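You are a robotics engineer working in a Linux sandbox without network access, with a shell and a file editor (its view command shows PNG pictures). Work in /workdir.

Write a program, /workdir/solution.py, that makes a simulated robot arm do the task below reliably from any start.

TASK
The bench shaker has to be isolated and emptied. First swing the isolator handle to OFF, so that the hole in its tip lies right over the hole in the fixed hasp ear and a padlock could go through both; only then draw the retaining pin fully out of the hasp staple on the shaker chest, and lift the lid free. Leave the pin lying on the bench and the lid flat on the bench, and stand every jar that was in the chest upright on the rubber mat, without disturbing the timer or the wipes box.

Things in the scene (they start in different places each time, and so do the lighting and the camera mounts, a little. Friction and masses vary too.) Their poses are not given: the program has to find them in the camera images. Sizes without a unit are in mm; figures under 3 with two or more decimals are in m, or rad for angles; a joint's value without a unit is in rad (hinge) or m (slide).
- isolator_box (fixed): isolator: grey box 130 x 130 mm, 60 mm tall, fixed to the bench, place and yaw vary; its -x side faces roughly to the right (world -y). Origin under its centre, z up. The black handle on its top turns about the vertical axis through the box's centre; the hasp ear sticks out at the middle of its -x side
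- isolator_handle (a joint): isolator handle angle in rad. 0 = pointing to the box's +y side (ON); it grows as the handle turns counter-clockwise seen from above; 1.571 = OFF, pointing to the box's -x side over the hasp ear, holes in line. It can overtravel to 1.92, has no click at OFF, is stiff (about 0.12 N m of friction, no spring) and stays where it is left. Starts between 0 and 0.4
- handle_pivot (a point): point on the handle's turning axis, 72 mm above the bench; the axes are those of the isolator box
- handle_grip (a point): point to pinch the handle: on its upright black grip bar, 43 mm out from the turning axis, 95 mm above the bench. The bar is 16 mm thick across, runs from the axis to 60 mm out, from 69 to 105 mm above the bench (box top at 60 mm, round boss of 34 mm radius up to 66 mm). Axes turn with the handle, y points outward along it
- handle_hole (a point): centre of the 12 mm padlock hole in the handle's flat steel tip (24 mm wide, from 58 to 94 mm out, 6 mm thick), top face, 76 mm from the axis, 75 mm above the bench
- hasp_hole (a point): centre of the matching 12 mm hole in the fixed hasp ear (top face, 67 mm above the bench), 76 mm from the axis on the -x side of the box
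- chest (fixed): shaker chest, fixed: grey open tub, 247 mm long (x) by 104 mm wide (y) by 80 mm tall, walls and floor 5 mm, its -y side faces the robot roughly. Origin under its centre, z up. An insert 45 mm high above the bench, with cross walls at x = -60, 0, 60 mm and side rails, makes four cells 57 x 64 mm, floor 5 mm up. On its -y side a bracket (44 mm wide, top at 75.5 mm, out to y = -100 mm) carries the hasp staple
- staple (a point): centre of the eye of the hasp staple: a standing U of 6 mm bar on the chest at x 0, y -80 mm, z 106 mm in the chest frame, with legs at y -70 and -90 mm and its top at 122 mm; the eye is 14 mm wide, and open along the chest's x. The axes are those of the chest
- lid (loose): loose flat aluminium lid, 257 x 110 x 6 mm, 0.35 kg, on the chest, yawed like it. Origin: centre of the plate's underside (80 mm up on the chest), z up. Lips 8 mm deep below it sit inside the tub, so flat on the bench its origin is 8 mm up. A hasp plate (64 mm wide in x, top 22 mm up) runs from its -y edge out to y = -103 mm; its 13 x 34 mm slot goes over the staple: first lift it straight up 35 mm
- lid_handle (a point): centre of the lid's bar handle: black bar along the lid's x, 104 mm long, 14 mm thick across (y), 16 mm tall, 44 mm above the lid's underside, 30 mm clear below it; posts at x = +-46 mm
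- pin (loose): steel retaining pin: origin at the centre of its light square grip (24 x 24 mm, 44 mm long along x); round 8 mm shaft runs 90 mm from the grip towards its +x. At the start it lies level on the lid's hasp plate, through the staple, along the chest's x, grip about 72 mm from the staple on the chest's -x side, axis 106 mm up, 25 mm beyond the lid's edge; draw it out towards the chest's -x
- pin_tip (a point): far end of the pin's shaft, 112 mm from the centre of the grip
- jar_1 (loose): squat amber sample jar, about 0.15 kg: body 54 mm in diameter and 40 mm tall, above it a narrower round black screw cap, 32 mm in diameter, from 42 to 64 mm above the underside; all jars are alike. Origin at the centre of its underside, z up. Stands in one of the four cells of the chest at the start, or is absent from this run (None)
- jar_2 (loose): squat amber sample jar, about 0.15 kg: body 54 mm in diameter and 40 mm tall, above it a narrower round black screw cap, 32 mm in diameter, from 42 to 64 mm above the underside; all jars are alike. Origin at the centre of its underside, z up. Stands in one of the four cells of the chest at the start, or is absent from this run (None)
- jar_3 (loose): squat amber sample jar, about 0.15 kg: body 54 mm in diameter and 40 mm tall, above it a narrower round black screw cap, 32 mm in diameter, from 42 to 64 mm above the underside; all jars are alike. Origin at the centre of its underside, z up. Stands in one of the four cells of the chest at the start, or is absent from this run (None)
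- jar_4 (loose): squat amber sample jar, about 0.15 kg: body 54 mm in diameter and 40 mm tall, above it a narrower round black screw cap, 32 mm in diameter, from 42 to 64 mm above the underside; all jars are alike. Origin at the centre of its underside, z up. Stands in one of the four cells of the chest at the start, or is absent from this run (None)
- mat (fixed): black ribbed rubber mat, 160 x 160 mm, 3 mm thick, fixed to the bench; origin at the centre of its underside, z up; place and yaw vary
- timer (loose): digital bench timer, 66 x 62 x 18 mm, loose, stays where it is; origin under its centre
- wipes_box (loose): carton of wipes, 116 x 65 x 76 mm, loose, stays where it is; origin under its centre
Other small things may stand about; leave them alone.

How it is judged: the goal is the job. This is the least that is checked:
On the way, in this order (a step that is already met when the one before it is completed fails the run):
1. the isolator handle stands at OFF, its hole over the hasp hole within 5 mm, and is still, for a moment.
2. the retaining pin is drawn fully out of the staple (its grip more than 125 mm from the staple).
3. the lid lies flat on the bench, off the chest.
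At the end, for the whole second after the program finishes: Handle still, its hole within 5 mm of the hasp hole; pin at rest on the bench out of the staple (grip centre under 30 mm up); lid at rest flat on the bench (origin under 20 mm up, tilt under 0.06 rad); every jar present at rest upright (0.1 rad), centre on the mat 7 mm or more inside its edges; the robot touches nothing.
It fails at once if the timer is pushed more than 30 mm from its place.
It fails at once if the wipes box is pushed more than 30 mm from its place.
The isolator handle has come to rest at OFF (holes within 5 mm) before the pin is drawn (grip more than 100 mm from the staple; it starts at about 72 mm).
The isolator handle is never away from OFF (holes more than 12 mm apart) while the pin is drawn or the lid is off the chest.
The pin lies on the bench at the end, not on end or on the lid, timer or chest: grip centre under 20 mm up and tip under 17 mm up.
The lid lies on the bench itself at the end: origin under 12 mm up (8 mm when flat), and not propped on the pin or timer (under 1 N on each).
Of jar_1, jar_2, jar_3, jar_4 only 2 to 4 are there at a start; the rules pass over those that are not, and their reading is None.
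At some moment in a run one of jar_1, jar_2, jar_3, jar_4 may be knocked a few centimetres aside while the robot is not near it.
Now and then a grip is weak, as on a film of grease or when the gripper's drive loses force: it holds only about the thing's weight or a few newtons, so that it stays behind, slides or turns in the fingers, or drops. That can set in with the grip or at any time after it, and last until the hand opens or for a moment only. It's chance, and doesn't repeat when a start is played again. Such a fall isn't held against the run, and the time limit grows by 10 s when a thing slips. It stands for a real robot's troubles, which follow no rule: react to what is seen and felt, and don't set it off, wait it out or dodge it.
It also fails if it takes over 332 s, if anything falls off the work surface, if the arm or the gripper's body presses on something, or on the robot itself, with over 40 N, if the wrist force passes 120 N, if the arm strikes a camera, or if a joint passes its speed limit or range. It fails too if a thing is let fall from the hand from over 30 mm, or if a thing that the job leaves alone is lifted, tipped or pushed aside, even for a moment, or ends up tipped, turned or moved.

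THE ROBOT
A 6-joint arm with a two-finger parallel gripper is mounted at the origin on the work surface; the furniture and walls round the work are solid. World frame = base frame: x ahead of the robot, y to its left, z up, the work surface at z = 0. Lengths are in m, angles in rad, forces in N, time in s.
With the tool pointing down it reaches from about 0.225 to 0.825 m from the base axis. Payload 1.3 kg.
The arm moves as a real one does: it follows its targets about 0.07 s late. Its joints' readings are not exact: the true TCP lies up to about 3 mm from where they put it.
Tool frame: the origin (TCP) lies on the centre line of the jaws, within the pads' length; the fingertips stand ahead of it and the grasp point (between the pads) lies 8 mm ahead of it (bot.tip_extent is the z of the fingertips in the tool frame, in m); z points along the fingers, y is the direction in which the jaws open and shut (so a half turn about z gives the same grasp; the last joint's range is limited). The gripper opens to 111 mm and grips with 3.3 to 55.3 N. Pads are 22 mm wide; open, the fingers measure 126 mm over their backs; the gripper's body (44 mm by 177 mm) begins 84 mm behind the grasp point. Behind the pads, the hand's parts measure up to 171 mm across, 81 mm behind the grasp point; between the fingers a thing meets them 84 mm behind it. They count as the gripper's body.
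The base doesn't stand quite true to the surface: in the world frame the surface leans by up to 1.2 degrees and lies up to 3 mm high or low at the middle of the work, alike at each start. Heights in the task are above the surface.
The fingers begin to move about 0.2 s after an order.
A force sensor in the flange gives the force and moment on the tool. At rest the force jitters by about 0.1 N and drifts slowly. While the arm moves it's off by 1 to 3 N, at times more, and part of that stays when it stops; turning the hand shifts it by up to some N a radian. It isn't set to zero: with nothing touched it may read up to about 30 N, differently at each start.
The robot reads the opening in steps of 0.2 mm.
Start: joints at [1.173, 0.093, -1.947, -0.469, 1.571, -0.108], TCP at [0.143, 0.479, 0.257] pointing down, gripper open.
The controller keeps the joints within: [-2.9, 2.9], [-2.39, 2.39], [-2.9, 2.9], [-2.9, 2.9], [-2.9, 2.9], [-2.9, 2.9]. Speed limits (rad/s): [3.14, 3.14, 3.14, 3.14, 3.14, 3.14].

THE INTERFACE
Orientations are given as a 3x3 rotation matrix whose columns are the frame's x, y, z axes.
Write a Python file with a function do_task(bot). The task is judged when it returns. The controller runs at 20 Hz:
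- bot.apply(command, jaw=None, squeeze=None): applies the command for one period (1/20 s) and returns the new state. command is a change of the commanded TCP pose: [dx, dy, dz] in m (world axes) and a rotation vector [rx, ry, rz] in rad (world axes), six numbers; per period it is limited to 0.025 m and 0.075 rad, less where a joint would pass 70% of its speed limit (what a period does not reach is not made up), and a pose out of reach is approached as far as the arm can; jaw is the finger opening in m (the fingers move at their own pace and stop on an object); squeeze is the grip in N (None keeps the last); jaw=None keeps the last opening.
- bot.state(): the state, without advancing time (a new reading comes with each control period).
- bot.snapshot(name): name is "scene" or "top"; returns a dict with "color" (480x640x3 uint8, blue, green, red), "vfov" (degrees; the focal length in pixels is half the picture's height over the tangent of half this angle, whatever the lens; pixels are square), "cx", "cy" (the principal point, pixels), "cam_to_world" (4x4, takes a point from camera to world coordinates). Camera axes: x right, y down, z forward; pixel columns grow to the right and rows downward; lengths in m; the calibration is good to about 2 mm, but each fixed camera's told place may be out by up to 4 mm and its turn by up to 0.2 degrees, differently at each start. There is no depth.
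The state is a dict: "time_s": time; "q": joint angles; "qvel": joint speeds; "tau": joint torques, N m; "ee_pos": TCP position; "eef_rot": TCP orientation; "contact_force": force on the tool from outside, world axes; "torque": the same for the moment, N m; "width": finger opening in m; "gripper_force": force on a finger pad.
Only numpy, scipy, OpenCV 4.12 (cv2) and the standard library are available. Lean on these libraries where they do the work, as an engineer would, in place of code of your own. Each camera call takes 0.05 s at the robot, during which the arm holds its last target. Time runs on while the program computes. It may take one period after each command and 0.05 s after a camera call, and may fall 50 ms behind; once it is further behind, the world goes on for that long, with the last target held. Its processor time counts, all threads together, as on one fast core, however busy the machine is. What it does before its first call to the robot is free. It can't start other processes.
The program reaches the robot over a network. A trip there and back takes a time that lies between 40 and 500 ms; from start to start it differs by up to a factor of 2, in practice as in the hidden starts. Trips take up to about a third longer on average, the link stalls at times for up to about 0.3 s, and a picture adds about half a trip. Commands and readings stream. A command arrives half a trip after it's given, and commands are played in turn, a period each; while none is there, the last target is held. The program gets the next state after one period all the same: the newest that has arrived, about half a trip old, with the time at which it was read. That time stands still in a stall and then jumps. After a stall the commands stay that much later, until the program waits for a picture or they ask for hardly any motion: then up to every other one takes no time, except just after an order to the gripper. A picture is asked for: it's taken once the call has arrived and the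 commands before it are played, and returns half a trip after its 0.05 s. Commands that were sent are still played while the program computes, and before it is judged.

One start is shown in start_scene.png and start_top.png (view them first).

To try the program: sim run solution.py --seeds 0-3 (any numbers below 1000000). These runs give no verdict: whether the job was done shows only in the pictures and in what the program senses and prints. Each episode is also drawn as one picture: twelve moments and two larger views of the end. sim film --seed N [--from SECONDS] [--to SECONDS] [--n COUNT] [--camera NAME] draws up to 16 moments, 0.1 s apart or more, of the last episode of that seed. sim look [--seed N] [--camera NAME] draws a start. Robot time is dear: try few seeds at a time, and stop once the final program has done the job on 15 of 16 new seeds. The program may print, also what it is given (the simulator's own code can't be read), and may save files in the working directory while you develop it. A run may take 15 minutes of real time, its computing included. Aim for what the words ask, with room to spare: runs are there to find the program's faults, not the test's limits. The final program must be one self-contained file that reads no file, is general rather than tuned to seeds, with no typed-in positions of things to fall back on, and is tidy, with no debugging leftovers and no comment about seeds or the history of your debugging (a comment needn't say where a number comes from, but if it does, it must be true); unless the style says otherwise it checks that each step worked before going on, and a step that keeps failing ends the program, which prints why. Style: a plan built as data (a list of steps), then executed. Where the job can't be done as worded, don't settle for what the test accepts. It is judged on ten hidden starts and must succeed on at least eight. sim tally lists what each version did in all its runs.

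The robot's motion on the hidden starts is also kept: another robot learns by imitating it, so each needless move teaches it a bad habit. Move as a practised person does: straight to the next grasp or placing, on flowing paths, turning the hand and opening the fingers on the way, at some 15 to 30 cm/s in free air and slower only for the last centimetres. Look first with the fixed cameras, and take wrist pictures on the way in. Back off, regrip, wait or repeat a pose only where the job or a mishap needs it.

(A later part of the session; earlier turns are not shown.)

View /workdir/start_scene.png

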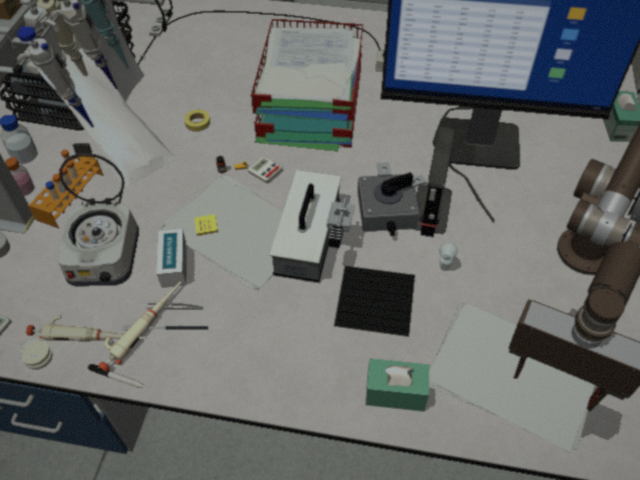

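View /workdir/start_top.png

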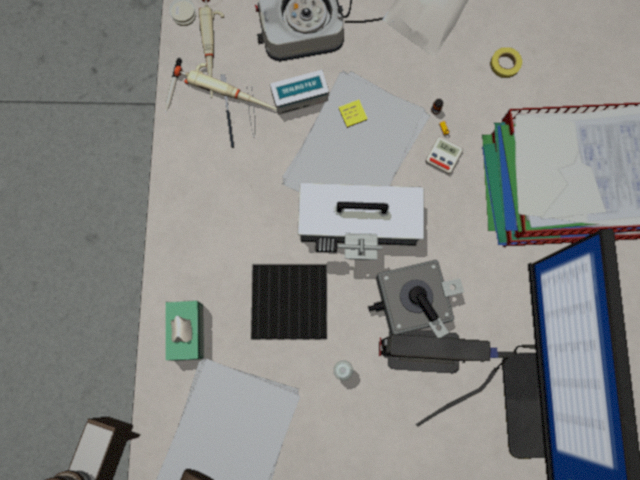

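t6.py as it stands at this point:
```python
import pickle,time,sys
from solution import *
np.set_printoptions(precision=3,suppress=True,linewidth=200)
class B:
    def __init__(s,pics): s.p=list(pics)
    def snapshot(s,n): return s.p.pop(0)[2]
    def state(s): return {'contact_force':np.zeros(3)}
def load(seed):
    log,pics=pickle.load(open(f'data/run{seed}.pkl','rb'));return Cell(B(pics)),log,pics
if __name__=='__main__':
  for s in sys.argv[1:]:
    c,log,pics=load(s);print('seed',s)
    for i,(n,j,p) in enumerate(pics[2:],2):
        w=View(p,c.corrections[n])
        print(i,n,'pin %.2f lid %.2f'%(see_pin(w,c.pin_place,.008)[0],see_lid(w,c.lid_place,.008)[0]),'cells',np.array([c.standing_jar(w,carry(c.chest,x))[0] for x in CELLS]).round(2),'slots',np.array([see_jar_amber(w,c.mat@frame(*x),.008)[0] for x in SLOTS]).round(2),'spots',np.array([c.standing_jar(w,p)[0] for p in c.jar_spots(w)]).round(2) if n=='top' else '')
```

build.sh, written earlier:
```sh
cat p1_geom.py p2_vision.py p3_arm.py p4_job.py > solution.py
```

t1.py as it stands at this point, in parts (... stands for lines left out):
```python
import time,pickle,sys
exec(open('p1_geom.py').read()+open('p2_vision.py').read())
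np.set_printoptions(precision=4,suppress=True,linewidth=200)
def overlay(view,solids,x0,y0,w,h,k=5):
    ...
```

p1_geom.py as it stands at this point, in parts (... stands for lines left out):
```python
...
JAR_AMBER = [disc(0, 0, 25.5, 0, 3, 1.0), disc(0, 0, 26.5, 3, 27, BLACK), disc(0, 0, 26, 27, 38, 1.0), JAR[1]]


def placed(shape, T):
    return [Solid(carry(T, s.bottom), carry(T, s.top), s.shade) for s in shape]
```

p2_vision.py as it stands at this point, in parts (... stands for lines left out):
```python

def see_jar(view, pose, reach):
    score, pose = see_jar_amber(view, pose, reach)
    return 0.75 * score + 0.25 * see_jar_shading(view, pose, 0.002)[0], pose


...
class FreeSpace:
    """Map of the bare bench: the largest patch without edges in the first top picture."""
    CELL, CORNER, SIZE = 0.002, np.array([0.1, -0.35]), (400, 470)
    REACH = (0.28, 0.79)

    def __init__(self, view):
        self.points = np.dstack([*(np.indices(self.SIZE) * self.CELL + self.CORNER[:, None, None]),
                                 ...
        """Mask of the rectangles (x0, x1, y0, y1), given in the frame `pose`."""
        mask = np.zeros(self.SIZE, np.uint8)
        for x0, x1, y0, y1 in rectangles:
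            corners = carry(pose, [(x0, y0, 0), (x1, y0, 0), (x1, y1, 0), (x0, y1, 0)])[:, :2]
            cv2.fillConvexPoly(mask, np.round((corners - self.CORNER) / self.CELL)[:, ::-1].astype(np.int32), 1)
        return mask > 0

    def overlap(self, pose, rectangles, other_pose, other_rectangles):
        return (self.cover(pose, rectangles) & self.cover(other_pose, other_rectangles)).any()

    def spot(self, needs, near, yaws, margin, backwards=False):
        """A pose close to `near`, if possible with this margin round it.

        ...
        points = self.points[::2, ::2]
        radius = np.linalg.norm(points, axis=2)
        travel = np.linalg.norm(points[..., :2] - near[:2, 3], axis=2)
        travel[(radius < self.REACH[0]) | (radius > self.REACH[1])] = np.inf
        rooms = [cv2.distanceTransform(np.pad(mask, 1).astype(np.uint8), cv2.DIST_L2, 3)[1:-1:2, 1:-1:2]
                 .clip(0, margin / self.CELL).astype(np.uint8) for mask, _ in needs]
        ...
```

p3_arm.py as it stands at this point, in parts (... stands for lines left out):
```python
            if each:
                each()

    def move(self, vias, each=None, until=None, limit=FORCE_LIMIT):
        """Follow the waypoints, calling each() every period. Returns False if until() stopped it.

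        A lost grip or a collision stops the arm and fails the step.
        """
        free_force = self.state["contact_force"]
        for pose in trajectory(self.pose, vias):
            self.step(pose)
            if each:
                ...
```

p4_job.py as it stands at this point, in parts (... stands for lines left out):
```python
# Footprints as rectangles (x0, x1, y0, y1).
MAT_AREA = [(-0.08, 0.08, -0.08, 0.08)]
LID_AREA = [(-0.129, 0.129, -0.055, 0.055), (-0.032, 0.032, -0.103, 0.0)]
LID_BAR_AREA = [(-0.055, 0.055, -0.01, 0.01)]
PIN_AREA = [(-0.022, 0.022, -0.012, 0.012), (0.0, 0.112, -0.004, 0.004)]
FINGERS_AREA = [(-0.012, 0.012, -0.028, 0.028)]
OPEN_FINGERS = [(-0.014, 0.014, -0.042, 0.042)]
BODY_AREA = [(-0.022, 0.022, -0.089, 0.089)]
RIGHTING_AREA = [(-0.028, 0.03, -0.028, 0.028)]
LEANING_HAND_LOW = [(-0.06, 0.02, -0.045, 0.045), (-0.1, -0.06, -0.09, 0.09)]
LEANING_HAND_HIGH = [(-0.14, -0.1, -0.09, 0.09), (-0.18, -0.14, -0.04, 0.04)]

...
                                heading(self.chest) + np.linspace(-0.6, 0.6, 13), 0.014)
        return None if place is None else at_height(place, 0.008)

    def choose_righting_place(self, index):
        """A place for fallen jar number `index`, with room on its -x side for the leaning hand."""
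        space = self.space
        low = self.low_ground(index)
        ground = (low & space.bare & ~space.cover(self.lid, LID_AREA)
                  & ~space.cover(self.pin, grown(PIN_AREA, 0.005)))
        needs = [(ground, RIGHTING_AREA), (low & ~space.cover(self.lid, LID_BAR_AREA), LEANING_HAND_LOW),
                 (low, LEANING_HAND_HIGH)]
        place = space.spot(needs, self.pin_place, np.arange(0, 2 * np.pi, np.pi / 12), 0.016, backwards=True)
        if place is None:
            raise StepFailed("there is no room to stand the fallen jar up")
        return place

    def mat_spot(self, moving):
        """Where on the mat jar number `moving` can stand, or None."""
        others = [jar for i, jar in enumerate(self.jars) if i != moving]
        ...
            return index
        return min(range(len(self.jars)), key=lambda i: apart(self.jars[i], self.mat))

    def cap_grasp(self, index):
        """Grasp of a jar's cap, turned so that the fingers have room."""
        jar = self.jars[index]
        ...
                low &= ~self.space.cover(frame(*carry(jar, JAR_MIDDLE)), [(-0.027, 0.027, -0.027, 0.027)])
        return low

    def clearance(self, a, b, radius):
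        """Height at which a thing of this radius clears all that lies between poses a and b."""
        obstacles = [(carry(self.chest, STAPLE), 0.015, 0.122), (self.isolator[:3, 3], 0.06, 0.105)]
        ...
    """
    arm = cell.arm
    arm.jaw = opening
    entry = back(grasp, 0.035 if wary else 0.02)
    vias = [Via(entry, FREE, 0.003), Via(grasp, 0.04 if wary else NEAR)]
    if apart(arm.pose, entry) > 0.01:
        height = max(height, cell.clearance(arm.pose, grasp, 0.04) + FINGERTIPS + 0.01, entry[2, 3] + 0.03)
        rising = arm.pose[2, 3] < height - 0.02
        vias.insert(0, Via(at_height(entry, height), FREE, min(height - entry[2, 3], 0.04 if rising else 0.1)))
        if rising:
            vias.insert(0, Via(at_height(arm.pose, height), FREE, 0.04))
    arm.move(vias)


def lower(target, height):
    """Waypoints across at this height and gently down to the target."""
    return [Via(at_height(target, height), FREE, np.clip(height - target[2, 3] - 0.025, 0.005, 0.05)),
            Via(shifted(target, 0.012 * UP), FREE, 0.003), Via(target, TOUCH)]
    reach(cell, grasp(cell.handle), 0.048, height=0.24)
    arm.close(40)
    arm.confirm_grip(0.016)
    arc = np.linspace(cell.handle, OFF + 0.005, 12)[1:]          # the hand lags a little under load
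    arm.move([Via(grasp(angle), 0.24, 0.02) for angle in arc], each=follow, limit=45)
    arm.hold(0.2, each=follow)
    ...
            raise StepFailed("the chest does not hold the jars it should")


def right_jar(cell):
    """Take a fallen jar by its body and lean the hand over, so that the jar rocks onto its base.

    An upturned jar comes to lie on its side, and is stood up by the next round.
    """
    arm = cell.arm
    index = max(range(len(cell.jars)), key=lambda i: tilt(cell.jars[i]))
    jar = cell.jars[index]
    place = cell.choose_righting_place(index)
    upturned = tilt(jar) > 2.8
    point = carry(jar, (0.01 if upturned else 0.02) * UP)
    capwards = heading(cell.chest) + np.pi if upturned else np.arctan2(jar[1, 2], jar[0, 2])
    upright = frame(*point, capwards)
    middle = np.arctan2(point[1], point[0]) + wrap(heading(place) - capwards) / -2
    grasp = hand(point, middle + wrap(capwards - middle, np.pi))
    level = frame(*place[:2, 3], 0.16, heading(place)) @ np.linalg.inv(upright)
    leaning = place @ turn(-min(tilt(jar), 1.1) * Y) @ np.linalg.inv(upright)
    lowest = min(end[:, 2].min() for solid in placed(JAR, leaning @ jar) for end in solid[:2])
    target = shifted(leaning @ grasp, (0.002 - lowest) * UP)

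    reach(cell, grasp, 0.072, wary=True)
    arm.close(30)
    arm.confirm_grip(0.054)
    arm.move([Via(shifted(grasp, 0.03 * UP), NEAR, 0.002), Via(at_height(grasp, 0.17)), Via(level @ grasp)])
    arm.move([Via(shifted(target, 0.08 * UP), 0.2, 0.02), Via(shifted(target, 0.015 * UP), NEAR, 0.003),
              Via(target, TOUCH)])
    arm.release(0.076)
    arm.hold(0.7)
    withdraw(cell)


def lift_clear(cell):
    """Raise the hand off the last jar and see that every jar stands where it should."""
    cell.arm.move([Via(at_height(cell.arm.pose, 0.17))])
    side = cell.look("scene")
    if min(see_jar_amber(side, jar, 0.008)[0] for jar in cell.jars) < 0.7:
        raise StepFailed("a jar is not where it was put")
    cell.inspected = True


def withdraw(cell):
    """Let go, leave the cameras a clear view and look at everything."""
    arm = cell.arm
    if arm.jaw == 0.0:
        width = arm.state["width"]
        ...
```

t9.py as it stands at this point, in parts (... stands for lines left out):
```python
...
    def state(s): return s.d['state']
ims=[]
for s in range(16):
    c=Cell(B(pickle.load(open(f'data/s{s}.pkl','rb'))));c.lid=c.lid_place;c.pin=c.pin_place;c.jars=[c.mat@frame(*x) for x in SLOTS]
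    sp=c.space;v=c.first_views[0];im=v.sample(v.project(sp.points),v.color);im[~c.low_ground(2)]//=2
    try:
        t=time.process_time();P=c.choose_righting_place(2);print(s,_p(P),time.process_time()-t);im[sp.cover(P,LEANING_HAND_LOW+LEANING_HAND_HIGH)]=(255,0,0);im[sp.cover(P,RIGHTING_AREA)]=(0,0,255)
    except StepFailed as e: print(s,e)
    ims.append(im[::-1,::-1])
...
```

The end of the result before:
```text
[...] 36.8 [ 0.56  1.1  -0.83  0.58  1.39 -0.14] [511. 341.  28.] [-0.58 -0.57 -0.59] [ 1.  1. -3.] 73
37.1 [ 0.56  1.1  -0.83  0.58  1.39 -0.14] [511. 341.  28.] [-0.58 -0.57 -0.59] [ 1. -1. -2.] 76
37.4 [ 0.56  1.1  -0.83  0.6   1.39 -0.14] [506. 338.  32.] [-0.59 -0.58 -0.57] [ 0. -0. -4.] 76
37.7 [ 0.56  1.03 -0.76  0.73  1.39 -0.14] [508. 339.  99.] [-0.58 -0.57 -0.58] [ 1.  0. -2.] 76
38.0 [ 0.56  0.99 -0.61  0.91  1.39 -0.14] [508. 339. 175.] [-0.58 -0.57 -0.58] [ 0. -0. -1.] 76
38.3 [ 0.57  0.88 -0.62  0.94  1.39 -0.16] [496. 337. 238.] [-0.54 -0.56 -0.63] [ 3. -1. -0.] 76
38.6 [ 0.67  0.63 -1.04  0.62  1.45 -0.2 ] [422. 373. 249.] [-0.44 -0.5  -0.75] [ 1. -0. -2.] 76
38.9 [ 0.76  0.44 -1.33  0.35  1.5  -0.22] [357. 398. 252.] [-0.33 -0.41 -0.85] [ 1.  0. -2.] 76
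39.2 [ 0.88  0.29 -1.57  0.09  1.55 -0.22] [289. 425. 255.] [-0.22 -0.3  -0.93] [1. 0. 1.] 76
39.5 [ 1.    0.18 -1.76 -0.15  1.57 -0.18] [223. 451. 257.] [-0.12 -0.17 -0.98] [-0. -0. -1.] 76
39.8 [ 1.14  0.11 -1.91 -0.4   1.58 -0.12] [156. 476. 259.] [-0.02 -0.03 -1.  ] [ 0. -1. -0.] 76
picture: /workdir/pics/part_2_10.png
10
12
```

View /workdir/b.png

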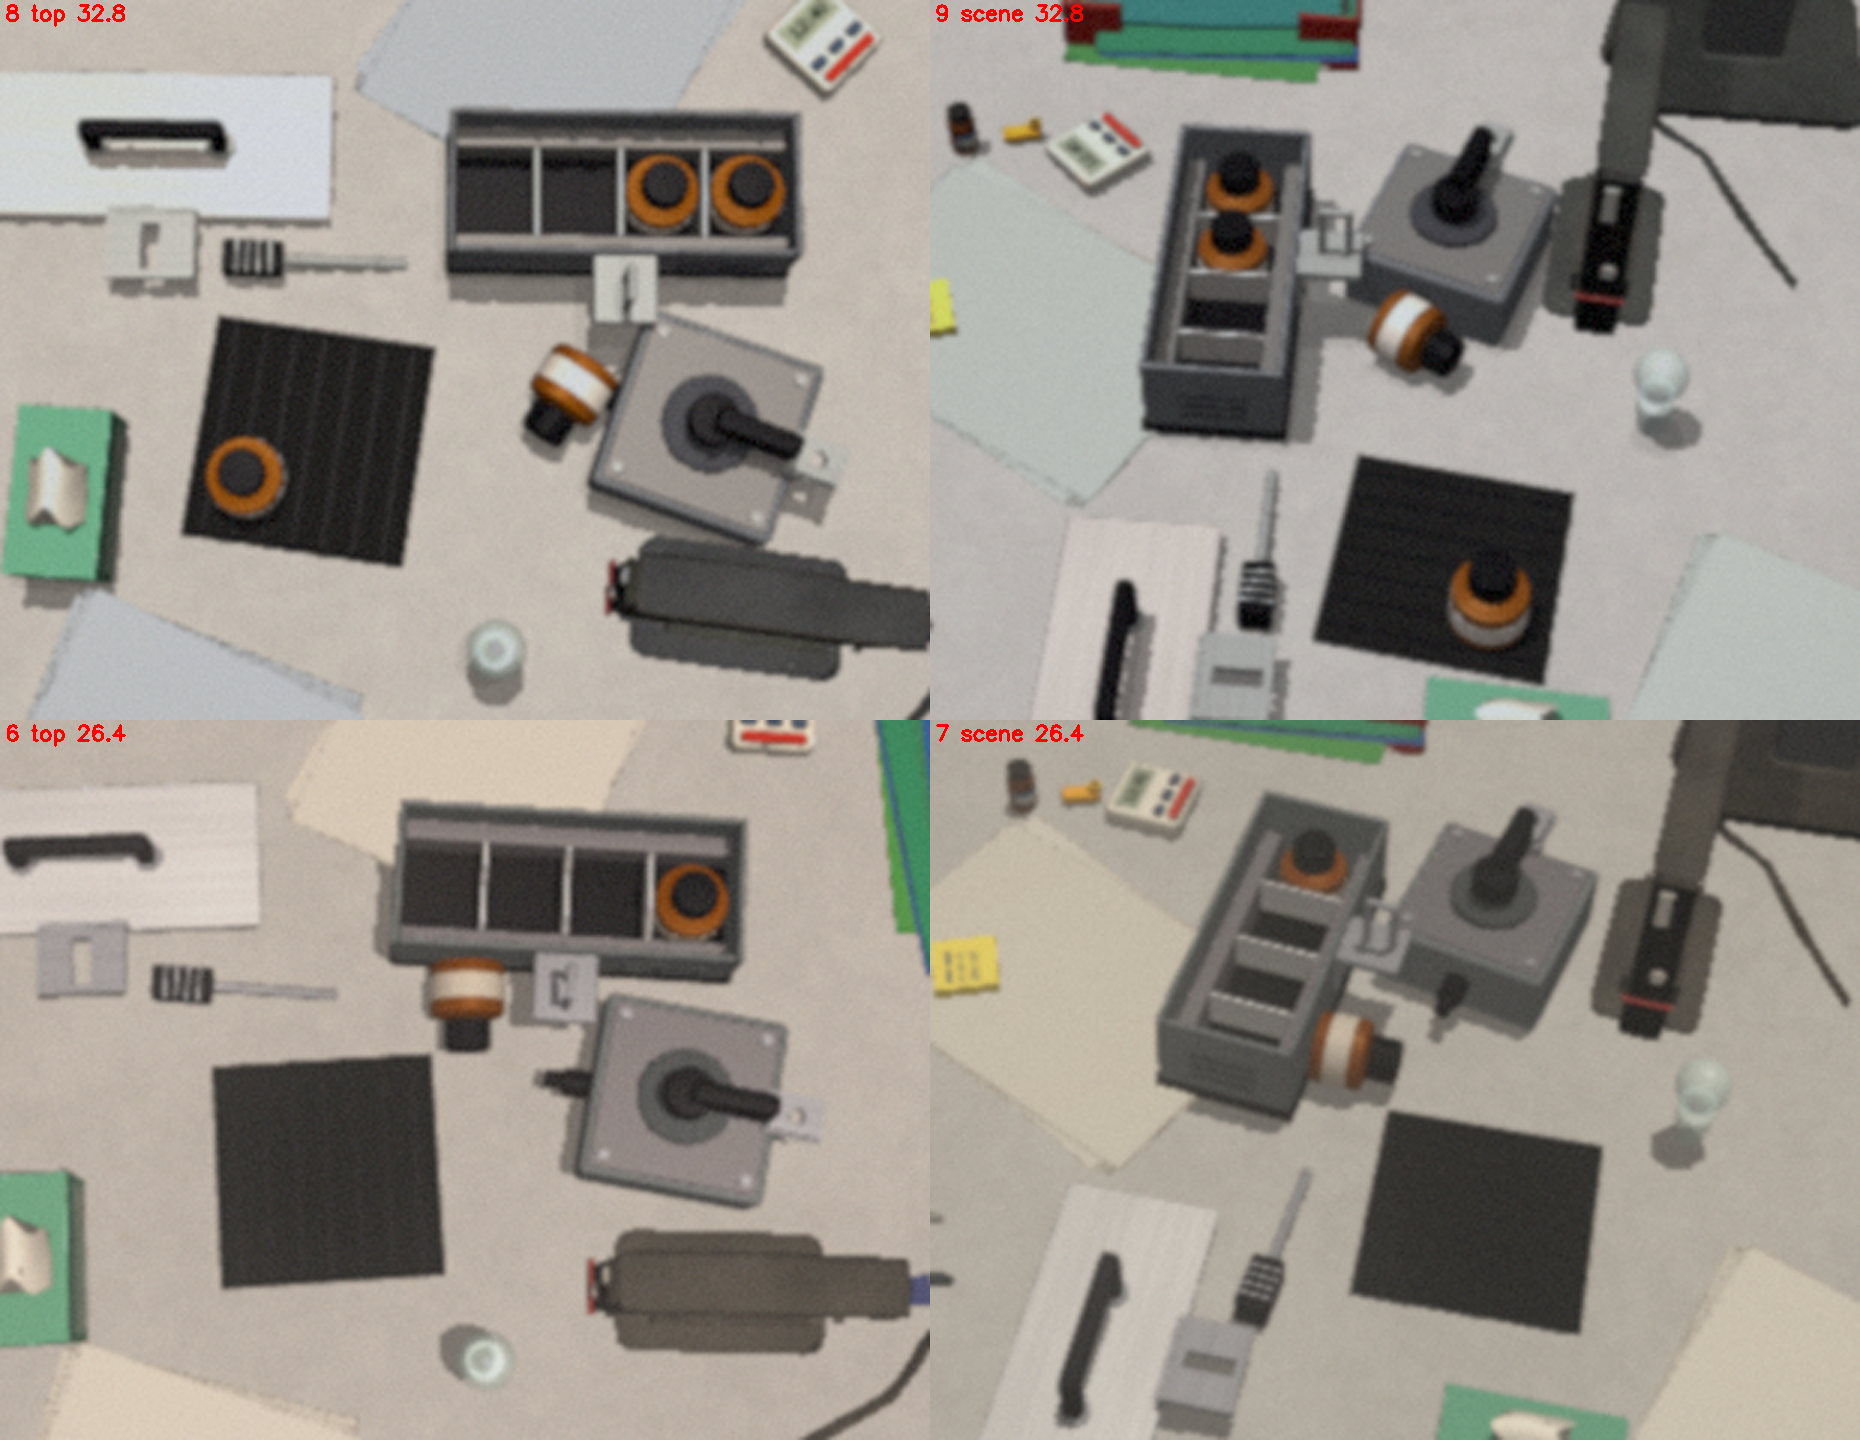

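```bash
cd /workdir; python3 - <<'E'
t=open('p1_geom.py').read()
a=t.index("JAR = [");b=t.index("def placed")
t=t[:a]+'''JAR = [disc(0, 0, 26, 0, 7, GREY), disc(0, 0, 27, 7, 28, 1.0), disc(0, 0, 26, 28, 39, GREY),
       disc(0, 0, 16, 42, 64, BLACK)]                   # base, label, shoulder, cap
JAR_AMBER = [part._replace(shade=amber) for part, amber in zip(JAR, (1.0, BLACK, 1.0, BLACK))]

# Further parts that only matter as obstacles.
CHEST_FITTINGS = ([box(x - 2.5, x + 2.5, -52, 52, 0, 80, DARK) for x in (-121, 121)]
                  + [box(-123.5, 123.5, y - 2.5, y + 2.5, 0, 80, DARK) for y in (-49.5, 49.5)]
                  + [box(-123.5, 123.5, -52, 52, 0, 45, GREY), box(-22, 22, -100, -52, 0, 76, STEEL),
                     box(-3, 3, -93, -67, 76, 122, STEEL)])
CABLE_GLAND = [box(65, 100, -9, 9, 0, 40, BLACK)]


'''+t[b:]
open('p1_geom.py','w').write(t)

t=open('p2_vision.py').read()
t=t.replace("0.75 * score + 0.25 * see_jar_shading","0.6 * score + 0.4 * see_jar_shading")
t=t.replace("    REACH = (0.28, 0.79)\n","")
t=t.replace("def spot(self, needs, near, yaws, margin, backwards=False):","def spot(self, needs, near, yaws, margin, farthest=0.79, backwards=False):").replace("(radius < self.REACH[0]) | (radius > self.REACH[1])","(radius < 0.28) | (radius > farthest)")
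t=t.replace('''    def overlap(self''','''    def heights(self, solids):
        """Map of the height of the highest solid over each place."""
        heights = np.zeros(self.SIZE, np.float32)
        for vertices in sorted((np.vstack(s[:2]) for s in solids), key=lambda v: v[:, 2].max()):
            outline = cv2.convexHull(self.cells(vertices)[:, ::-1].copy())
            cv2.fillConvexPoly(heights, outline, float(vertices[:, 2].max()))
        return heights

    def cells(self, points):
        cells = np.round((points[:, :2] - self.CORNER) / self.CELL)
        return np.clip(cells, 0, np.array(self.SIZE) - 1).astype(np.int32)

    def overlap(self''')
t=t.replace('''(x0, y1, 0)])[:, :2]
            cv2.fillConvexPoly(mask, np.round((corners - self.CORNER) / self.CELL)[:, ::-1].astype(np.int32), 1)''','''(x0, y1, 0)])
            cv2.fillConvexPoly(mask, self.cells(corners)[:, ::-1].copy(), 1)''')
open('p2_vision.py','w').write(t)

t=open('p3_arm.py').read()
t=t.replace("until=None, limit=FORCE_LIMIT):","until=None, limit=FORCE_LIMIT, dwell=0.0):").replace("for pose in trajectory(self.pose, vias):","for pose in trajectory(self.pose, vias) + [vias[-1].pose] * round(dwell / PERIOD):")
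open('p3_arm.py','w').write(t)

t=open('p4_job.py').read()
t=t.replace("OFF + 0.005, 12)[1:]          # the hand lags a little under load","OFF + 0.02, 12)[1:]           # the bar lags the hand a little")
t=t.replace('''    entry = back(grasp, 0.035 if wary else 0.02)
    vias = [Via(entry, FREE, 0.003), Via(grasp, 0.04 if wary else NEAR)]''','''    entry = back(grasp, max(0.035, 0.1 - grasp[2, 3]) if wary else 0.02)
    vias = [Via(entry, FREE, 0.003), Via(grasp, TOUCH if wary else NEAR)]''')
t=t.replace('''FREE, 0.04))
    arm.move(vias)
''','''FREE, 0.04))
    if wary:
        arm.move(vias, limit=15, dwell=0.3)
    else:
        arm.move(vias)
''')
a=t.index("    def cap_grasp");b=t.index("    def clearance")
t=t[:a]+'''    def surroundings(self, moving):
        """Heights of the known things but jar number `moving`, and a mask of other clutter."""
        solids = (placed(CHEST_FITTINGS, self.chest) + placed(ISOLATOR + CABLE_GLAND, self.isolator)
                  + placed(HANDLE, self.isolator @ frame(yaw=self.handle))
                  + placed(LID, self.lid) + placed(PIN, self.pin))
        for i, jar in enumerate(self.jars):
            solids += placed(JAR, jar) if i != moving else []
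        known = (self.space.cover(self.mat, grown(MAT_AREA, 0.012))
                 | self.space.cover(self.isolator, grown(MAT_AREA, 0.03))
                 | self.space.cover(self.chest, grown(LID_AREA, 0.035)))
        return self.space.heights(solids), ~(self.space.flat | known)

    def roomiest(self, moving, options):
        """Of the (grasp, opening, cost, ...) options, the cheapest once clashes are counted in."""
        heights, clutter = self.surroundings(moving)
        body = list(product((-0.024, 0, 0.024), np.linspace(-0.09, 0.09, 31), [-0.081]))

        def cost(option):
            grasp, opening, extra = option[:3]
            sides = np.outer([-1, 1], opening / 2 + np.array([0, 0.004, 0.009])).ravel()
            fingers = list(product((-0.012, 0, 0.012), sides, (FINGERTIPS, -0.015, -0.045)))
            points = carry(grasp, body + fingers)
            cells = tuple(self.space.cells(points).T)
            return (extra + 3 * np.sum(points[:, 2] < heights[cells])
                    + np.sum(clutter[cells] * np.where(points[:, 2] < 0.1, 1, 0.1)))
        return min(options, key=cost)

    def cap_grasp(self, index):
        """Grasp of a standing or leaning jar's cap, turned so that the fingers have room."""
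        jar = self.jars[index]
        base = frame(*jar[:3, 3]) @ turn(np.cross(UP, jar[:3, 2]) / np.sinc(tilt(jar) / np.pi))
        turns = [0] if self.in_chest(jar) and tilt(jar) == 0 else np.linspace(-1.5, 1.5, 13)
        grasps = [(facing(base @ hand(JAR_GRIP * UP, heading(self.chest) + a)), 0.054, abs(a)) for a in turns]
        return self.roomiest(index, grasps)[0]

'''+t[b:]
a=t.index("    def choose_righting_place");b=t.index("    def mat_spot")
t=t[:a]+'''    def choose_righting_place(self, index):
        """A place for fallen jar number `index`, with room on its -x side for the leaning hand."""
        heights, clutter = self.surroundings(index)
        needs = [(self.space.bare & (heights == 0), RIGHTING_AREA),
                 (~clutter & (heights < 0.035), LEANING_FINGERS_AREA),
                 (~clutter & (heights < 0.064), LEANING_BODY_AREA)]
        place = self.space.spot(needs, self.pin_place, np.arange(0, 2 * np.pi, np.pi / 12), 0.016,
                                farthest=0.66, backwards=True)
        if place is None:
            raise StepFailed("there is no room to stand the fallen jar up")
        return place

'''+t[b:]
a=t.index("LEANING_HAND_LOW =");b=t.index("\n\ndef grown")
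t=t[:a]+"LEANING_FINGERS_AREA = [(-0.045, 0.02, -0.045, 0.045)]\nLEANING_BODY_AREA = [(-0.1, -0.045, -0.09, 0.09)]\n"+t[b:]
t=t.replace("OPEN_FINGERS = [(-0.014, 0.014, -0.042, 0.042)]\n","").replace("LID_BAR_AREA = [(-0.055, 0.055, -0.01, 0.01)]\n","")
a=t.index("def right_jar");b=t.index("def lift_clear")
t=t[:a]+'''def right_jar(cell):
    """Take a fallen jar to a free place and lean the hand over, so that it rocks onto its base.

    A jar that is upturned, or can only be taken by its ends, is first laid on its side there.
    """
    arm = cell.arm
    index = max(range(len(cell.jars)), key=lambda i: tilt(cell.jars[i]))
    jar = cell.jars[index]
    place = cell.choose_righting_place(index)
    upturned = tilt(jar) > 2.8
    capwards = heading(cell.chest) + np.pi if upturned else np.arctan2(jar[1, 2], jar[0, 2])

    def option(along, width, lean, cost, by_ends=False):
        base = frame(*carry(jar, along * UP), capwards)
        grasp = base @ turn(lean * Y) @ hand(np.zeros(3), np.pi / 2 * by_ends)
        return grasp, width + 0.014, cost, base, width, 0 if by_ends else min(tilt(jar), lean + 0.85)

    options = [option(0.01, 0.054, 0, 0)] if upturned else [
        option(0.02, 0.054, 0.3, 0), option(0.057, 0.032, 0.3, 1), option(0.02, 0.054, 0.1, 2),
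        option(0.032, 0.064, 0, 5, by_ends=True)]
    grasp, opening, _, base, width, swing = cell.roomiest(index, options)
    yawing = wrap(heading(place) - capwards)
    if abs(wrap(heading(grasp) + yawing / 2 - np.arctan2(grasp[1, 3], grasp[0, 3]))) > np.pi / 2:
        grasp = grasp @ frame(yaw=np.pi)                         # keeps the wrist within its range
    above = at_height(place, 0.16) @ np.linalg.inv(base) @ grasp
    motion = place @ turn(-swing * Y) @ np.linalg.inv(base)
    lowest = min(end[:, 2].min() for solid in placed(JAR, motion @ jar) for end in solid[:2])
    target = shifted(motion @ grasp, (0.003 - lowest) * UP)
    over = shifted(target, 0.06 * UP)

    reach(cell, grasp, opening, wary=True)
    arm.close(30)
    arm.confirm_grip(width)
    out = back(grasp, 0.03)
    arm.move([Via(out, NEAR, 0.002), Via(at_height(out, 0.17)), Via(above)])
    arm.move([Via(over, 0.2, 0.02), Via(shifted(target, 0.015 * UP), NEAR, 0.003), Via(target, TOUCH)])
    arm.release(0.078)
    arm.hold(0.7)
    arm.move([Via(over, NEAR, 0.02), Via(above, 0.2)])
    withdraw(cell)


'''+t[b:]
open('p4_job.py','w').write(t)
E
sh build.sh; python3 - <<'E'
t=open('t9.py').read().replace("im[~c.low_ground(2)]//=2","im[c.surroundings(2)[1]]//=2;im[c.surroundings(2)[0]>0]=(0,200,0)").replace("LEANING_HAND_LOW+LEANING_HAND_HIGH","LEANING_FINGERS_AREA+LEANING_BODY_AREA").replace("c.lid=c.lid_place;","c.lid=c.lid_place;c.handle=OFF;")
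t=t.replace("class B:","""for s,i in (('h9',8),('h10',6),('h10',8),('h10',10),('h7',6),('h7',8),('3',7),('4',9)):
    c,log,pics=load(s);vs=[View(pics[i+k][2],c.corrections[n]) for k,n in enumerate(('top','scene'))]
    t=time.process_time();print(s,i,[(round(r[0],2),_p(r[1])) for r in [c.find_jar(vs,p) for p in c.jar_spots(vs[0],c.jars_in_cells(vs[0],.82))]],round(time.process_time()-t,1))
class B:""")
open('t9.py','w').write(t)
E
OMP_NUM_THREADS=1 python3 t9.py; python3 t6.py 4 | tail -7
```

View /workdir/a.png

```text
1.648971754 ['(0.032 -0.002 0.005 y1.64 t0.00)', '(0.090 0.002 0.005 y1.64 t0.00)', '(-0.030 0.002 0.069 y-1.51 t3.14)']
h9 8 [(0.8, '(0.520 0.047 0.027 y2.62 t1.57)'), (0.94, '(0.422 0.284 0.003 y0.00 t0.00)')] 1.7
h10 6 [(0.82, '(0.597 0.105 0.033 y-0.00 t1.73)')] 1.7
h10 8 [(0.8, '(0.585 0.181 0.025 y0.14 t1.72)')] 1.7
h10 10 [(0.89, '(0.533 0.373 0.000 y0.00 t0.00)')] 0.0
h7 6 [(0.77, '(0.636 0.110 0.029 y-1.57 t0.93)')] 1.7
h7 8 [(0.86, '(0.499 0.328 0.000 y0.00 t0.00)')] 0.0
3 7 [(0.9, '(0.389 0.363 0.000 y0.00 t0.00)')] 0.0
4 9 [(0.91, '(0.495 0.187 0.003 y0.00 t0.00)'), (0.92, '(0.492 0.253 0.003 y0.00 t0.00)'), (0.92, '(0.425 0.183 0.003 y0.00 t0.00)'), (0.93, '(0.422 0.253 0.003 y0.00 t0.00)')] 0.0
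0 (0.536 0.374 0.000 y-2.09 t0.00) 0.08749170400000139
1 (0.504 0.346 0.000 y-2.62 t0.00) 0.08722097399999917
2 (0.540 0.378 0.000 y-2.09 t0.00) 0.08888021399999957
3 (0.520 0.382 0.000 y-2.62 t0.00) 0.09030475500000001
4 (0.532 0.362 0.000 y-2.09 t0.00) 0.09017288400000112
5 (0.528 0.374 0.000 y-2.09 t0.00) 0.08810559400000173
6 (0.612 0.214 0.000 y-1.57 t0.00) 0.08877329400000278
7 (0.528 0.374 0.000 y-2.09 t0.00) 0.08489402200000029
8 (0.608 0.254 0.000 y-1.57 t0.00) 0.08656707299999766
9 (0.624 0.210 0.000 y-1.57 t0.00) 0.08575418299999882
10 (0.516 0.358 0.000 y-2.36 t0.00) 0.08598875299999875
11 (0.528 0.370 0.000 y-2.09 t0.00) 0.08888879299999886
12 (0.516 0.382 0.000 y3.14 t0.00) 0.08793860399999787
13 (0.532 0.374 0.000 y-2.09 t0.00) 0.08792466300000257
14 (0.524 0.394 0.000 y-2.62 t0.00) 0.08991487400000153
15 (0.532 0.370 0.000 y-2.09 t0.00) 0.09081314500000204
4 top pin 0.08 lid 0.35 cells [0.89 0.9  0.89 0.88] slots [0.08 0.1  0.   0.09] spots [0.39 0.78 0.87]
5 top pin 0.87 lid 0.92 cells [0.16 0.72 0.89 0.88] slots [0. 0. 0. 0.] spots [0.78 0.73]
6 top pin 0.87 lid 0.92 cells [0.18 0.21 0.69 0.87] slots [0.   0.92 0.   0.  ] spots [0.87 0.93]
7 top pin 0.87 lid 0.92 cells [0.   0.   0.51 0.57] slots [0.   0.92 0.   0.91] spots [0.32 0.57 0.92 0.93]
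8 top pin 0.87 lid 0.92 cells [0.   0.   0.   0.57] slots [0.93 0.92 0.   0.92] spots [0.46 0.93 0.92 0.93]
9 top pin 0.87 lid 0.92 cells [0. 0. 0. 0.] slots [0.92 0.92 0.93 0.91] spots [0.91 0.92 0.92 0.93]
10 scene pin 0.79 lid 0.87 cells [0. 0. 0. 0.] slots [0.94 0.96 0.93 0.93] spots
```

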